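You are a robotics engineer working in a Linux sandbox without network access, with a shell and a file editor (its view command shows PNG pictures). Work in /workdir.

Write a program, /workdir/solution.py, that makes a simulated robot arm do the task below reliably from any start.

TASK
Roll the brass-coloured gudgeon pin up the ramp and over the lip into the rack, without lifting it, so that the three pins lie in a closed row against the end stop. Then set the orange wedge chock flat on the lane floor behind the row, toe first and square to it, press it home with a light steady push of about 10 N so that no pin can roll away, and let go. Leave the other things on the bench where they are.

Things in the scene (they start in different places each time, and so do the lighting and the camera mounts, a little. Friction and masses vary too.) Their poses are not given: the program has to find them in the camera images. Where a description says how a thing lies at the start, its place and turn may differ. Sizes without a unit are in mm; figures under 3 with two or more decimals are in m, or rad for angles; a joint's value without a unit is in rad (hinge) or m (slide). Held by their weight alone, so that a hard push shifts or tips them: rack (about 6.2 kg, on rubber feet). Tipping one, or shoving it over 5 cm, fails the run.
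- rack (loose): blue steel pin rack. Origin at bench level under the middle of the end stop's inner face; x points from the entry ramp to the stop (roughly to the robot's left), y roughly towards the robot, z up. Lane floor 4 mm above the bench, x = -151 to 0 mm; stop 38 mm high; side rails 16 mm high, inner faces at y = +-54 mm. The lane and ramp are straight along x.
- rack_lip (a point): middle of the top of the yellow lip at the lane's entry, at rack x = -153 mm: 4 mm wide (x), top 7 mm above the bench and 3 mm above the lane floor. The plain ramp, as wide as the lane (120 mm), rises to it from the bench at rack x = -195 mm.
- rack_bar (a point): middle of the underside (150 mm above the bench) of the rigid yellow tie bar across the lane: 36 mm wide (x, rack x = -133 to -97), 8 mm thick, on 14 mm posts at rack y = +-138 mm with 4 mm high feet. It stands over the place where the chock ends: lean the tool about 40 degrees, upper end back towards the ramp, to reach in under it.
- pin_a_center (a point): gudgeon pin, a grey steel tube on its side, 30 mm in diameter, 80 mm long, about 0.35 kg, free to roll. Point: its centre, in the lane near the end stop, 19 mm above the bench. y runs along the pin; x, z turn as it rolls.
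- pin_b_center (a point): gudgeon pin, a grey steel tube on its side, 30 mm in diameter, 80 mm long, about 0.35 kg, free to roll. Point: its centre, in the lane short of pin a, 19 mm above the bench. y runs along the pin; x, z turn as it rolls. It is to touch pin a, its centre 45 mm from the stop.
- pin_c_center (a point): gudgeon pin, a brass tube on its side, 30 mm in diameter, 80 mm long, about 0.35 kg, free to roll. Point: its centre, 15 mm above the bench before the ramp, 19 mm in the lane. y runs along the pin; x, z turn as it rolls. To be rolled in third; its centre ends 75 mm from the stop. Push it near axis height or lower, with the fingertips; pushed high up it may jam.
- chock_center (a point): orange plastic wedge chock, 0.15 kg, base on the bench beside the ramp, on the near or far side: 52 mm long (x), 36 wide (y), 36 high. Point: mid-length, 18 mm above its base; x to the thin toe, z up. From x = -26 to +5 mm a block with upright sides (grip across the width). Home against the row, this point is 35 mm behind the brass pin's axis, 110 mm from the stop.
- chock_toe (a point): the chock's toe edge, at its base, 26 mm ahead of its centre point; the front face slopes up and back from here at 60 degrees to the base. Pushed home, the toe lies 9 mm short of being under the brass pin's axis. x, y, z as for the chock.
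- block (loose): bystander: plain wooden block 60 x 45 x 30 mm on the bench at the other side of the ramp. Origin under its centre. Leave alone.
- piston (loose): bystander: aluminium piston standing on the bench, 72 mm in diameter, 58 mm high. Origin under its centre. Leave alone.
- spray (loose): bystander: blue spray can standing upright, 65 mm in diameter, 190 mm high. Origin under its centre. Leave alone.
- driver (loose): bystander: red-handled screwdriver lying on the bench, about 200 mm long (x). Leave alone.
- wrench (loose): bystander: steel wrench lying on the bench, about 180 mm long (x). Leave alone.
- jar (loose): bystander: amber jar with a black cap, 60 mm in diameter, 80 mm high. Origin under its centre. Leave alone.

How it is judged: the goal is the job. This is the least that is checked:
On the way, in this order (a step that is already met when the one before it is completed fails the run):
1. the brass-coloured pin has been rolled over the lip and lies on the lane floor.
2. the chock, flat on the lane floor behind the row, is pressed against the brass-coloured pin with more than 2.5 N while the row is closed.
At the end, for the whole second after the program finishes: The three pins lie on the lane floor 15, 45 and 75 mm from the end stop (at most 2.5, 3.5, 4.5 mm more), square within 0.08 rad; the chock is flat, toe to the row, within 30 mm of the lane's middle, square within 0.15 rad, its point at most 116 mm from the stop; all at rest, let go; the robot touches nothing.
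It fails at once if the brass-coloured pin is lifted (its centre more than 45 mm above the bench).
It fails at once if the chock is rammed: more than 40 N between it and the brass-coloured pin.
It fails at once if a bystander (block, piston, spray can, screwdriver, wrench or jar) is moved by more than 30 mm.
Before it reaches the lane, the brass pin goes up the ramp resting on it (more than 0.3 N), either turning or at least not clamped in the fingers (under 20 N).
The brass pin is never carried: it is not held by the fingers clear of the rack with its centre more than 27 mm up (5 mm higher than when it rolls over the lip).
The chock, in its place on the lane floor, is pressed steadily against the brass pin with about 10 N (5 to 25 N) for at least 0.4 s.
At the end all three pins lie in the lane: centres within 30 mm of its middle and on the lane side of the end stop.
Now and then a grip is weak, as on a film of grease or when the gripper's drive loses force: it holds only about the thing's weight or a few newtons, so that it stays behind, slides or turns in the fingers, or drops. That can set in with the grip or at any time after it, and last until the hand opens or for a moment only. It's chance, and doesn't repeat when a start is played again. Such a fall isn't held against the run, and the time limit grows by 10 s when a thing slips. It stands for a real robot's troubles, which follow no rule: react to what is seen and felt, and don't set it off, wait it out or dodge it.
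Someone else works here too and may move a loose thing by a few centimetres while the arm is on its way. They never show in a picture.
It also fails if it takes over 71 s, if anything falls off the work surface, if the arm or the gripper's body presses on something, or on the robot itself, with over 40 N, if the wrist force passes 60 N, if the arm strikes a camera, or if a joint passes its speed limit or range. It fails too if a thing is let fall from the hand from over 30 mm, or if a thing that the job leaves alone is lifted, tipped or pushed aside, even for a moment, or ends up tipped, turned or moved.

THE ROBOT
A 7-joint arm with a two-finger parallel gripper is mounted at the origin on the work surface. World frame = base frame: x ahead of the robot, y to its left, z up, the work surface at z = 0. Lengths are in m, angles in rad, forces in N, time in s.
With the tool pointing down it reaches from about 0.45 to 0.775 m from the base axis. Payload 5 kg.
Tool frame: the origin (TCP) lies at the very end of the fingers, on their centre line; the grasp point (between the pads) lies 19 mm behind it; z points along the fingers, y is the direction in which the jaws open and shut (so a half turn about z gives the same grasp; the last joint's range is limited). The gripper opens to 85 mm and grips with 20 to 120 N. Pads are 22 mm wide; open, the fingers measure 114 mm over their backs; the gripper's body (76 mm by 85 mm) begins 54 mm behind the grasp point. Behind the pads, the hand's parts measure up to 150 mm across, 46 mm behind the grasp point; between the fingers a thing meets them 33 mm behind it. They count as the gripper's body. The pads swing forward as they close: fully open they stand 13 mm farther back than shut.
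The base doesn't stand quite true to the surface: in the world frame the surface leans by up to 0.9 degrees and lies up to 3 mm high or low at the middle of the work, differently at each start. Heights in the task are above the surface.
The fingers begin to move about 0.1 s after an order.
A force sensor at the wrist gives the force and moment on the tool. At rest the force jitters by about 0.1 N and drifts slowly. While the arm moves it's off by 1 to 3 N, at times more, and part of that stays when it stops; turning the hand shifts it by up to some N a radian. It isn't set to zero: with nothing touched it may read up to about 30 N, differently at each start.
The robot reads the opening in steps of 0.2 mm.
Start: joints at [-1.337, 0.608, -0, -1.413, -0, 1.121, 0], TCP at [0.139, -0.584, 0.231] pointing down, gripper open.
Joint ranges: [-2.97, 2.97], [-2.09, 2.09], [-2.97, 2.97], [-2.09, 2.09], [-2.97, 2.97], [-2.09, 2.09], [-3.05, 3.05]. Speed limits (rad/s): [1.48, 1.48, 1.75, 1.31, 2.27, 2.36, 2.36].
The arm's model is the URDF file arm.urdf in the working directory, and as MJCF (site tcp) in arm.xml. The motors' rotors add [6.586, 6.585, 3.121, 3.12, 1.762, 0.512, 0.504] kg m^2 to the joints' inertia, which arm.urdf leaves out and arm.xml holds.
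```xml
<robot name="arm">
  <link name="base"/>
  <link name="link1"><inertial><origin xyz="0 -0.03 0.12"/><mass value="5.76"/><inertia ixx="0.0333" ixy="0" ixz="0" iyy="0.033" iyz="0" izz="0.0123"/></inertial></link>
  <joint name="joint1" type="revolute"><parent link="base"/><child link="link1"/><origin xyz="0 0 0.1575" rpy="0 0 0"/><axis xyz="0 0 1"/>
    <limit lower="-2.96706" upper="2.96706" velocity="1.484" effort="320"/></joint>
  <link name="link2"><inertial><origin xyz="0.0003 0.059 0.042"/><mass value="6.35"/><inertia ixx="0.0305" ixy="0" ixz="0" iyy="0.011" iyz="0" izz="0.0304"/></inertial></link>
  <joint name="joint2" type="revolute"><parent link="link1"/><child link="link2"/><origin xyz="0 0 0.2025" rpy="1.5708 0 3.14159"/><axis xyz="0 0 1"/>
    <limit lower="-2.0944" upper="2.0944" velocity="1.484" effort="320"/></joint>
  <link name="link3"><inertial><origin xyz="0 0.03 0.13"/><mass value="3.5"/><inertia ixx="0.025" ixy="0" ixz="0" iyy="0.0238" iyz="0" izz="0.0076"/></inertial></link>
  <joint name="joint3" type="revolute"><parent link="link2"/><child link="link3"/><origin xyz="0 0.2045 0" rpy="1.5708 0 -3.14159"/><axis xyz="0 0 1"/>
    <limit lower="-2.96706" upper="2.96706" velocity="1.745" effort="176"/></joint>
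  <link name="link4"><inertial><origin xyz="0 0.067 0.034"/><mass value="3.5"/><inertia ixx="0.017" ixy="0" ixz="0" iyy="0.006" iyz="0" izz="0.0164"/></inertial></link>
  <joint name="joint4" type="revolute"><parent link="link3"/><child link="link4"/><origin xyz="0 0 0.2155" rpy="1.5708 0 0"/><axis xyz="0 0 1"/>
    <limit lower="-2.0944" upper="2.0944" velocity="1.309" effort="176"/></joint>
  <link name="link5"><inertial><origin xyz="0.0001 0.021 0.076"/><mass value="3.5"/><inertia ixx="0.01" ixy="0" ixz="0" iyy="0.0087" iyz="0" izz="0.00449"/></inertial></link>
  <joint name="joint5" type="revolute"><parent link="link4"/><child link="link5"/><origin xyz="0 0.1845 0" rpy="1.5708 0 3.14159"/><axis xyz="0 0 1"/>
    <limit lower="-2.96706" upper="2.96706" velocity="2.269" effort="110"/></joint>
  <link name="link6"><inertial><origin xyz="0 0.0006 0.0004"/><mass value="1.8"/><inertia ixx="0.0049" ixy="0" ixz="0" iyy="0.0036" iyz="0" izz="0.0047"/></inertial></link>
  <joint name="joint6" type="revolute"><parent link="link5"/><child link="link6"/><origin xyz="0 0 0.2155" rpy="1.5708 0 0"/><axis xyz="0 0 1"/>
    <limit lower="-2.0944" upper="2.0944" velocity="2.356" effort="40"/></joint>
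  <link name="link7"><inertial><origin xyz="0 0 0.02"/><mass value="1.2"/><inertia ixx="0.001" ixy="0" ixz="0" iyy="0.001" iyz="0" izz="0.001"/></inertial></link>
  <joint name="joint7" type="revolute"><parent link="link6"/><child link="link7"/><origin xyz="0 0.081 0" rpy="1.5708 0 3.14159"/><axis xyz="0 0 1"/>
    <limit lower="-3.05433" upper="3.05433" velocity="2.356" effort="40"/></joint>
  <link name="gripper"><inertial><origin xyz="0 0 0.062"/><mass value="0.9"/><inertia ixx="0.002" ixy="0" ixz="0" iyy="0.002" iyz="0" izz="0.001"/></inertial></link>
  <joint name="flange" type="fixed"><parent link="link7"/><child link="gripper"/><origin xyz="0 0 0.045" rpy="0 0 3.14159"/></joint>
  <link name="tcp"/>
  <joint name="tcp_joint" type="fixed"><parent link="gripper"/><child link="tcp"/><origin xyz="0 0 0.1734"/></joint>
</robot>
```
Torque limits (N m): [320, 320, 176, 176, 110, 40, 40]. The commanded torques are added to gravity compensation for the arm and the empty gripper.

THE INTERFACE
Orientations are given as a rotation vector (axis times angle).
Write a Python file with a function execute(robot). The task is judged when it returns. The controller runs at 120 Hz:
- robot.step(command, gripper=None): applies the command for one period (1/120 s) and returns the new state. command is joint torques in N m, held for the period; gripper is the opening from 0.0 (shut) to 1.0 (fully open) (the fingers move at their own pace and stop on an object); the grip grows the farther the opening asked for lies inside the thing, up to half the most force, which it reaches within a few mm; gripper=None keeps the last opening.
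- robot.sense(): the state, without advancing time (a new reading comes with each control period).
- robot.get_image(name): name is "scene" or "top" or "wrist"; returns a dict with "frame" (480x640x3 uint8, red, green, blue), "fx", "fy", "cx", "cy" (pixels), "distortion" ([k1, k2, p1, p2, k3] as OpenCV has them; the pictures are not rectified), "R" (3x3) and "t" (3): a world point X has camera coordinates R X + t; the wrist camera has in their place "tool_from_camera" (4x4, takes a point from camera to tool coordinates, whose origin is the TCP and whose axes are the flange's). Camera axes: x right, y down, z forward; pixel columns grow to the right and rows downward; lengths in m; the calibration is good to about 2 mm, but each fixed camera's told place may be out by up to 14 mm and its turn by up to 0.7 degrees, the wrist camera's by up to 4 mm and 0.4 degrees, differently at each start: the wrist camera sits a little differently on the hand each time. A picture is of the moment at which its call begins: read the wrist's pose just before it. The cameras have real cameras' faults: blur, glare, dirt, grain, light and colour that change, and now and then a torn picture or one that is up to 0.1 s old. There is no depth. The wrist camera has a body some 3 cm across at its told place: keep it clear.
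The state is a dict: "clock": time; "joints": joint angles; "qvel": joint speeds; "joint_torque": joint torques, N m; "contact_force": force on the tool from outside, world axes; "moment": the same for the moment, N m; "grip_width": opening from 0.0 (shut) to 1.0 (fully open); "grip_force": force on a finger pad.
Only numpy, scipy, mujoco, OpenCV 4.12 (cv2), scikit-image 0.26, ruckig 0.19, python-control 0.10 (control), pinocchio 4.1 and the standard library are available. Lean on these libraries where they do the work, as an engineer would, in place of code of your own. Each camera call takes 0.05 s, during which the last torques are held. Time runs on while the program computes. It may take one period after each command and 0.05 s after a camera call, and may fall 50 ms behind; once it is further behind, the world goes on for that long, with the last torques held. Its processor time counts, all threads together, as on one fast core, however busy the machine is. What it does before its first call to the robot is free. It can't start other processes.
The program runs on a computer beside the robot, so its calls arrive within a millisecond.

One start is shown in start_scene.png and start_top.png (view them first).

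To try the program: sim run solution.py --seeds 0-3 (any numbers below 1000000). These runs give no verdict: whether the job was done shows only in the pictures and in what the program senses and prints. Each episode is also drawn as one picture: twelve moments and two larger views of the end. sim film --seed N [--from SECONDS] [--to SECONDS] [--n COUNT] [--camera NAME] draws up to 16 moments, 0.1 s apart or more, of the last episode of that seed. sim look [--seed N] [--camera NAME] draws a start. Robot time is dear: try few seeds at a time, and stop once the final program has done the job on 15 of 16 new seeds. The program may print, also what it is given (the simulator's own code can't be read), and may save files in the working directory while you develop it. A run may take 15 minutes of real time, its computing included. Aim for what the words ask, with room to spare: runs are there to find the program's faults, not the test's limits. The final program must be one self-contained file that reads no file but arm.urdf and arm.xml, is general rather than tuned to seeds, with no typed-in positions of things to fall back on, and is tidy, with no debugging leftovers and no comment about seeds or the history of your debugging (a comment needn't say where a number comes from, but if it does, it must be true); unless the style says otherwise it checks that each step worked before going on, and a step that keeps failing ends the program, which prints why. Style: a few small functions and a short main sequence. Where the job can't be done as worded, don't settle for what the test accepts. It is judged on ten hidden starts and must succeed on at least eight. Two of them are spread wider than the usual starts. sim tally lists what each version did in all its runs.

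```bash
cd /workdir; ls -la; cat arm.xml; sim --help; nproc
```

View /workdir/start_scene.png

View /workdir/start_top.png

```text
total 756
drwxr-xr-x  3 agent agent   4096 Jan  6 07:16 .
drwxr-xr-x 23 root  root    4096 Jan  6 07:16 ..
-rw-r--r--  1 agent agent   3293 Jan  1  1970 arm.urdf
-rw-r--r--  1 agent agent   2247 Jan  1  1970 arm.xml
drwxr-xr-x  2 agent agent   4096 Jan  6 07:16 pics
-rw-r--r--  1 agent agent 408841 Jan  1  1970 start_scene.png
-rw-r--r--  1 agent agent 341986 Jan  1  1970 start_top.png
<mujoco model="arm">
  <compiler angle="radian" eulerseq="XYZ"/>
  <worldbody>
    <body name="link1" pos="0 0 0.1575" euler="0 0 0">
      <joint name="joint1" axis="0 0 1" range="-2.96706 2.96706" armature="6.59"/>
      <inertial pos="0 -0.03 0.12" mass="5.76" fullinertia="0.0333 0.033 0.0123 0 0 0"/>
      <body name="link2" pos="0 0 0.2025" euler="1.5708 0 3.14159">
        <joint name="joint2" axis="0 0 1" range="-2.0944 2.0944" armature="6.58"/>
        <inertial pos="0.0003 0.059 0.042" mass="6.35" fullinertia="0.0305 0.011 0.0304 0 0 0"/>
        <body name="link3" pos="0 0.2045 0" euler="1.5708 0 -3.14159">
          <joint name="joint3" axis="0 0 1" range="-2.96706 2.96706" armature="3.12"/>
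          <inertial pos="0 0.03 0.13" mass="3.5" fullinertia="0.025 0.0238 0.0076 0 0 0"/>
          <body name="link4" pos="0 0 0.2155" euler="1.5708 0 0">
            <joint name="joint4" axis="0 0 1" range="-2.0944 2.0944" armature="3.12"/>
            <inertial pos="0 0.067 0.034" mass="3.5" fullinertia="0.017 0.006 0.0164 0 0 0"/>
            <body name="link5" pos="0 0.1845 0" euler="1.5708 0 3.14159">
              <joint name="joint5" axis="0 0 1" range="-2.96706 2.96706" armature="1.76"/>
              <inertial pos="0.0001 0.021 0.076" mass="3.5" fullinertia="0.01 0.0087 0.00449 0 0 0"/>
              <body name="link6" pos="0 0 0.2155" euler="1.5708 0 0">
                <joint name="joint6" axis="0 0 1" range="-2.0944 2.0944" armature="0.512"/>
                <inertial pos="0 0.0006 0.0004" mass="1.8" fullinertia="0.0049 0.0036 0.0047 0 0 0"/>
                <body name="link7" pos="0 0.081 0" euler="1.5708 0 3.14159">
                  <joint name="joint7" axis="0 0 1" range="-3.05433 3.05433" armature="0.504"/>
                  <inertial pos="0 0 0.02" mass="1.2" fullinertia="0.001 0.001 0.001 0 0 0"/>
                  <body name="gripper" pos="0 0 0.045" euler="0 0 3.14159">
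                    <inertial pos="0 0 0.062" mass="0.9" diaginertia="0.002 0.002 0.001"/>
                    <site name="tcp" pos="0 0 0.1734"/>
                  </body>
                </body>
              </body>
            </body>
          </body>
        </body>
      </body>
    </body>
  </worldbody>
</mujoco>usage: sim [-h] {run,look,film,tally} ...

positional arguments:
  {run,look,film,tally}

options:
  -h, --help            show this help message and exit
4
```

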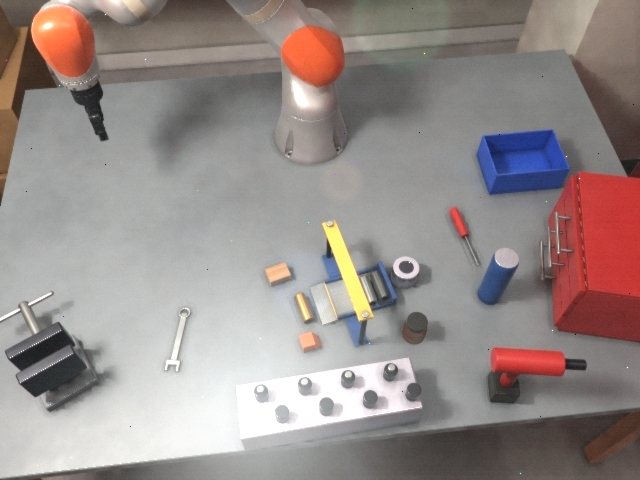

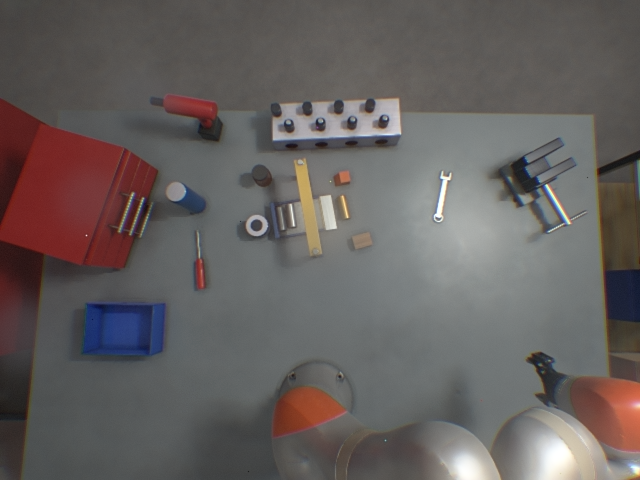

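```bash
cd /workdir; for c in run look film tally; do sim $c --help; done; ls pics; python -c "import mujoco,sys;print(mujoco.__version__,sys.version)"; python -c "import matplotlib"; sim tally
```

```text
usage: sim run [-h] [--seeds SEEDS] [--film] program

positional arguments:
  program

options:
  -h, --help     show this help message and exit
  --seeds SEEDS
  --film
usage: sim look [-h] [--seed SEED] [--camera CAMERA]

options:
  -h, --help       show this help message and exit
  --seed SEED
  --camera CAMERA
usage: sim film [-h] [--seed SEED] [--from START] [--to STOP] [--n N]
                [--camera CAMERA]

options:
  -h, --help       show this help message and exit
  --seed SEED
  --from START
  --to STOP
  --n N
  --camera CAMERA
usage: sim tally [-h] [program]

positional arguments:
  program

options:
  -h, --help  show this help message and exit
3.10.0 3.13.15 (main, Aug  5 2026, 12:25:43) [GCC 15.3.0]
no runs yet
```

```bash
cd /workdir; for s in 0 1 2 3 4 5; do sim look --seed $s --camera top; done;  sim look --seed 0 --camera wrist; sim look --seed 1; ls pics
```

```text
picture: /workdir/pics/look_1.png
picture: /workdir/pics/look_2.png
picture: /workdir/pics/look_3.png
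picture: /workdir/pics/look_4.png
picture: /workdir/pics/look_5.png
picture: /workdir/pics/look_6.png
picture: /workdir/pics/look_7.png
picture: /workdir/pics/look_8.png
look_1.png
look_2.png
look_3.png
look_4.png
look_5.png
look_6.png
look_7.png
look_8.png
```

```bash
cd /workdir; python -c "
import cv2,numpy as np
im=[cv2.imread(f'pics/look_{i}.png') for i in range(1,9)]
print([i.shape for i in im])
c=[cv2.resize(i[60:330,140:500],None,fx=1.8,fy=1.8,interpolation=cv2.INTER_CUBIC) for i in im[:6]]
cv2.imwrite('m.png',np.vstack([np.hstack(c[:3]),np.hstack(c[3:])]))
cv2.imwrite('m2.png',np.hstack(im[6:]))"
```

View /workdir/m.png

View /workdir/m2.png

```text
[(480, 640, 3), (480, 640, 3), (480, 640, 3), (480, 640, 3), (480, 640, 3), (480, 640, 3), (480, 640, 3), (480, 640, 3)]
```

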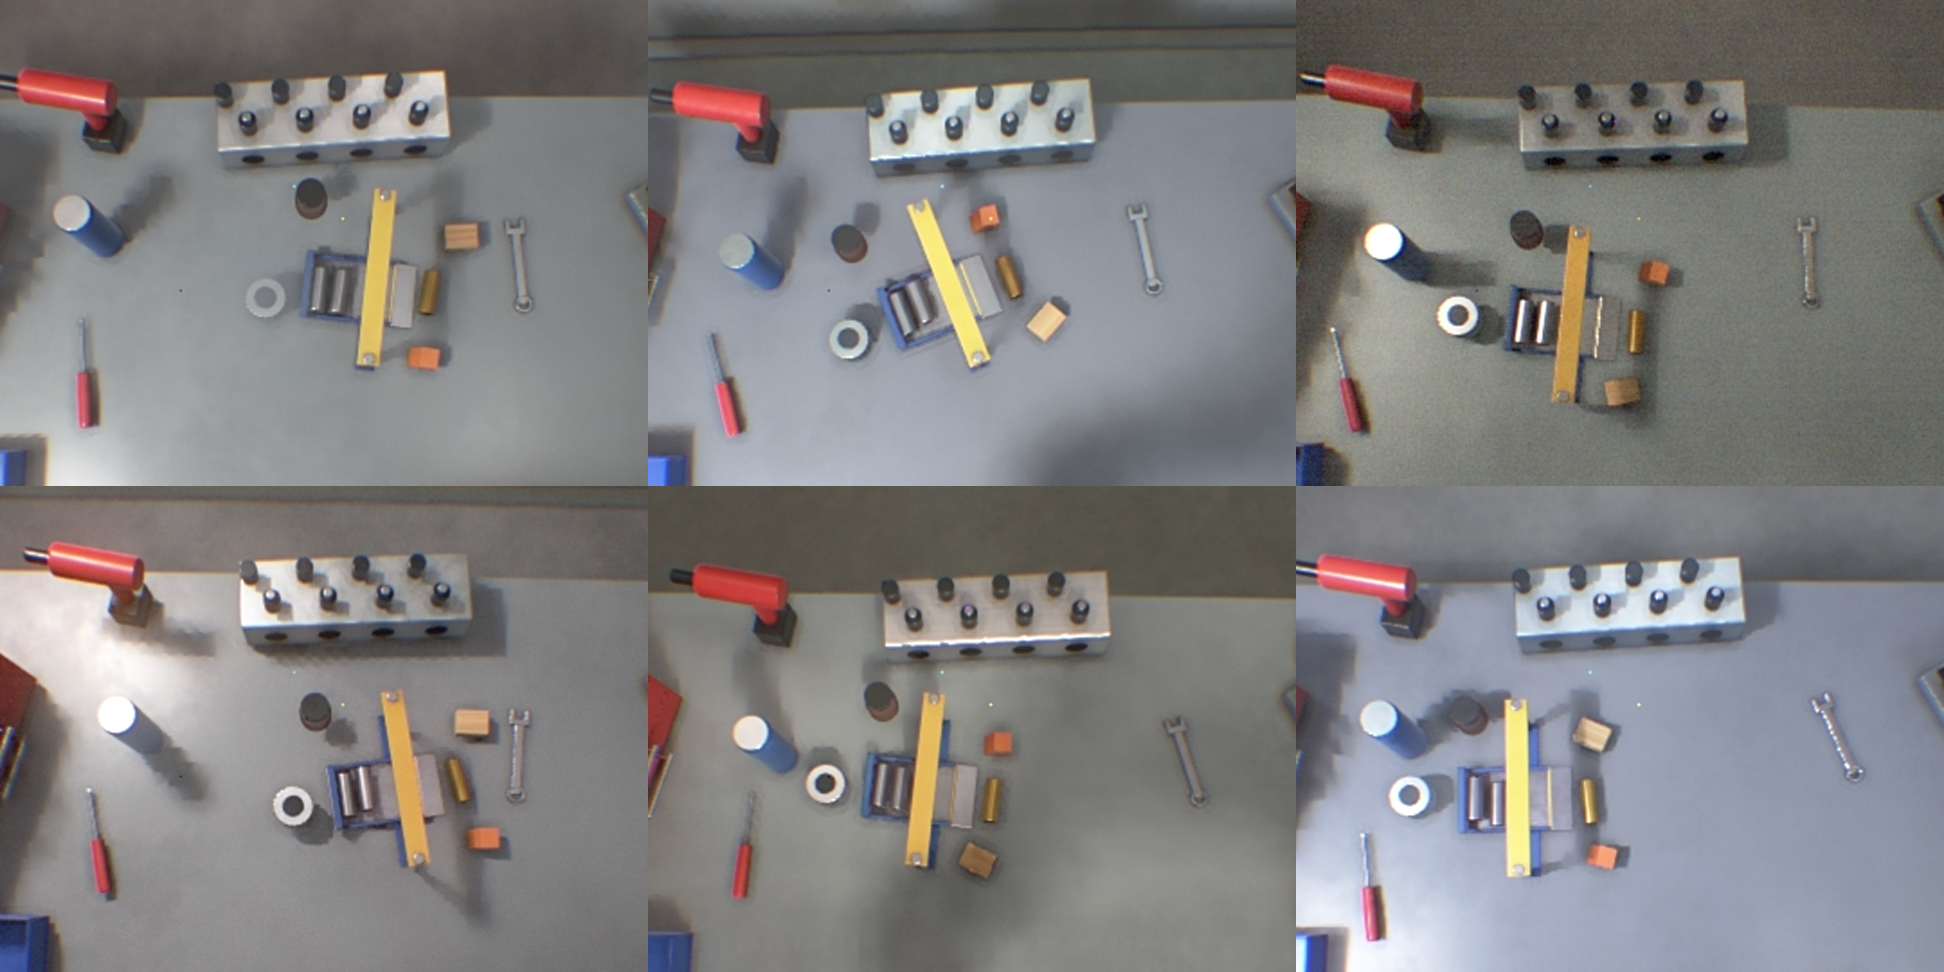

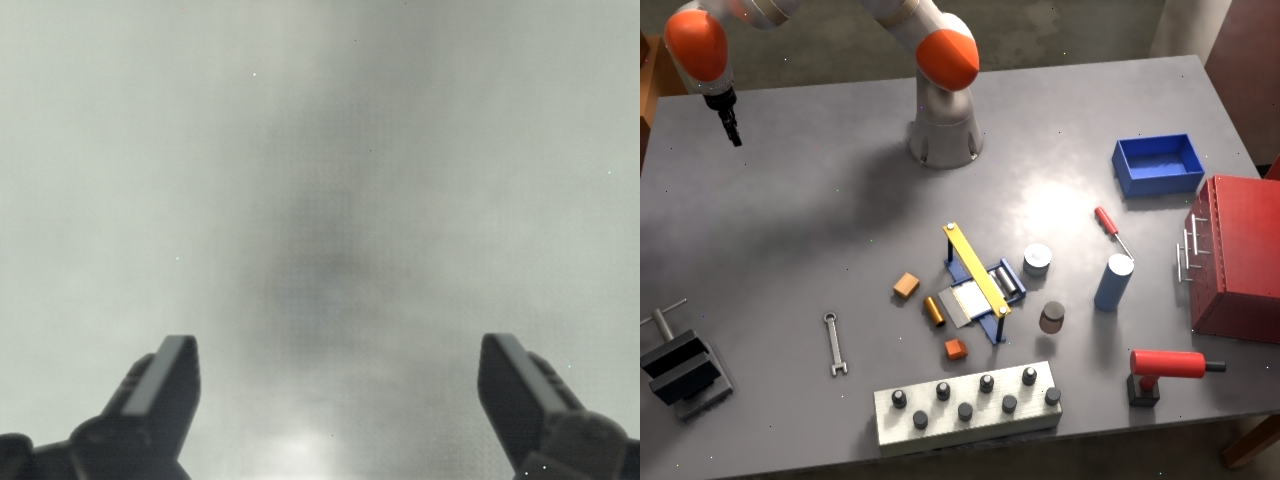

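```bash
cd /workdir; mkdir -p dev data; cat > dev/p0.py <<'E'
import numpy as np, pickle, time
def execute(robot):
    np.set_printoptions(precision=4,suppress=True)
    print(robot.sense())
    d={}
    for n in ('top','scene','wrist'):
        d[n]=robot.get_image(n); print(n,{k:v for k,v in d[n].items() if k!='frame'})
    pickle.dump(d,open('data/p0_%d.pkl'%(time.time()*1000),'wb'))
E
sim run dev/p0.py --seeds 0-1; ls data
```

```text
seed 0: ran (1.45 s)
  peaks (forces smoothed over 0.04 s; joint_speed as a share of its limit): {'wrist_N': 0.39, 'joint_speed': 0.01}
  printed:
    {'clock': 0.0, 'joints': array([-1.337 ,  0.6083,  0.    , -1.4136,  0.    ,  1.1206,  0.    ]), 'qvel': array([-0.0039, -0.0016, -0.0032, -0.0001,  0.0018,  0.0059,  0.0006]), 'joint_torque': array([ -0.1037, -57.9239,  -0.5096,  24.0054,  -0.651 ,  -0.0181,
             0.0233]), 'contact_force': array([  4.6627,   8.7816, -14.6976]), 'moment': array([ 0.3042, -0.0185,  0.0842]), 'grip_force': 0.0, 'grip_width': 0.9998360655737705}
    top {'fx': 391.46, 'fy': 391.02, 'cx': 321.97, 'cy': 241.88, 'distortion': array([-0.0517,  0.0628,  0.0005,  0.001 , -0.0213]), 'R': array([[-0.013 , -0.9999, -0.0072],
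           [-0.9925,  0.0138, -0.1218],
           [ 0.1219,  0.0055, -0.9925]]), 't': array([-0.0335,  0.5279,  1.2502])}
    scene {'fx': 610.0, 'fy': 610.0, 'cx': 319.6, 'cy': 251.1, 'distortion': array([0.0198, 0.    , 0.    , 0.    , 0.    ]), 'R': array([[ 0.0939,  0.9954,  0.0179],
           [ 0.8315, -0.0685, -0.5512],
           [-0.5475,  0.0666, -0.8342]]), 't': array([-0.03  , -0.3451,  2.0033])}
    wrist {'fx': 487.64666666666665, 'fy': 487.64666666666665, 'cx': 324.0133333333333, 'cy': 237.16666666666666, 'distortion': array([0., 0., 0., 0., 0.]), 'tool_from_camera': array([[-0.0008, -0.9514, -0.3079,  0.0791],
           [ 1.    , -0.0008, -0.0003, -0.0031],
           [ 0.    , -0.3079,  0.9514, -0.1438],
           [ 0.    ,  0.    ,  0.    ,  1.    ]])}
seed 1: ran (1.45 s)
  peaks (forces smoothed over 0.04 s; joint_speed as a share of its limit): {'wrist_N': 0.4, 'joint_speed': 0.01}
  printed:
    {'clock': 0.0, 'joints': array([-1.337 ,  0.6084,  0.    , -1.4136,  0.    ,  1.1206, -0.    ]), 'qvel': array([-0.0033, -0.0002,  0.0041,  0.0032,  0.0023,  0.003 ,  0.0017]), 'joint_torque': array([  0.7119, -58.1103,  -0.1136,  23.9462,  -0.5914,   0.0087,
             0.0228]), 'contact_force': array([ 1.258 , -8.5001, -3.7934]), 'moment': array([ 0.0218, -0.0154,  0.0306]), 'grip_force': 0.0, 'grip_width': 0.9998360655737705}
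    top {'fx': 391.46, 'fy': 391.02, 'cx': 321.97, 'cy': 241.88, 'distortion': array([-0.0517,  0.0628,  0.0005,  0.001 , -0.0213]), 'R': array([[-0.0199, -0.9998, -0.0078],
           [-0.9927,  0.0206, -0.1191],
           [ 0.1192,  0.0053, -0.9929]]), 't': array([-0.0048,  0.5145,  1.2666])}
    scene {'fx': 610.0, 'fy': 610.0, 'cx': 319.6, 'cy': 251.1, 'distortion': array([0.0198, 0.    , 0.    , 0.    , 0.    ]), 'R': array([[ 0.1204,  0.9927,  0.0076],
           [ 0.8189, -0.0949, -0.566 ],
           [-0.5611,  0.0744, -0.8244]]), 't': array([-0.0488, -0.3623,  1.9738])}
    wrist {'fx': 487.64666666666665, 'fy': 487.64666666666665, 'cx': 324.0133333333333, 'cy': 237.16666666666666, 'distortion': array([0., 0., 0., 0., 0.]), 'tool_from_camera': array([[-0.0008, -0.9514, -0.3079,  0.0791],
           [ 1.    , -0.0008, -0.0003, -0.0031],
           [ 0.    , -0.3079,  0.9514, -0.1438],
           [ 0.    ,  0.    ,  0.    ,  1.    ]])}
2 run
p0_1799219865079.pkl
p0_1799219865200.pkl
```

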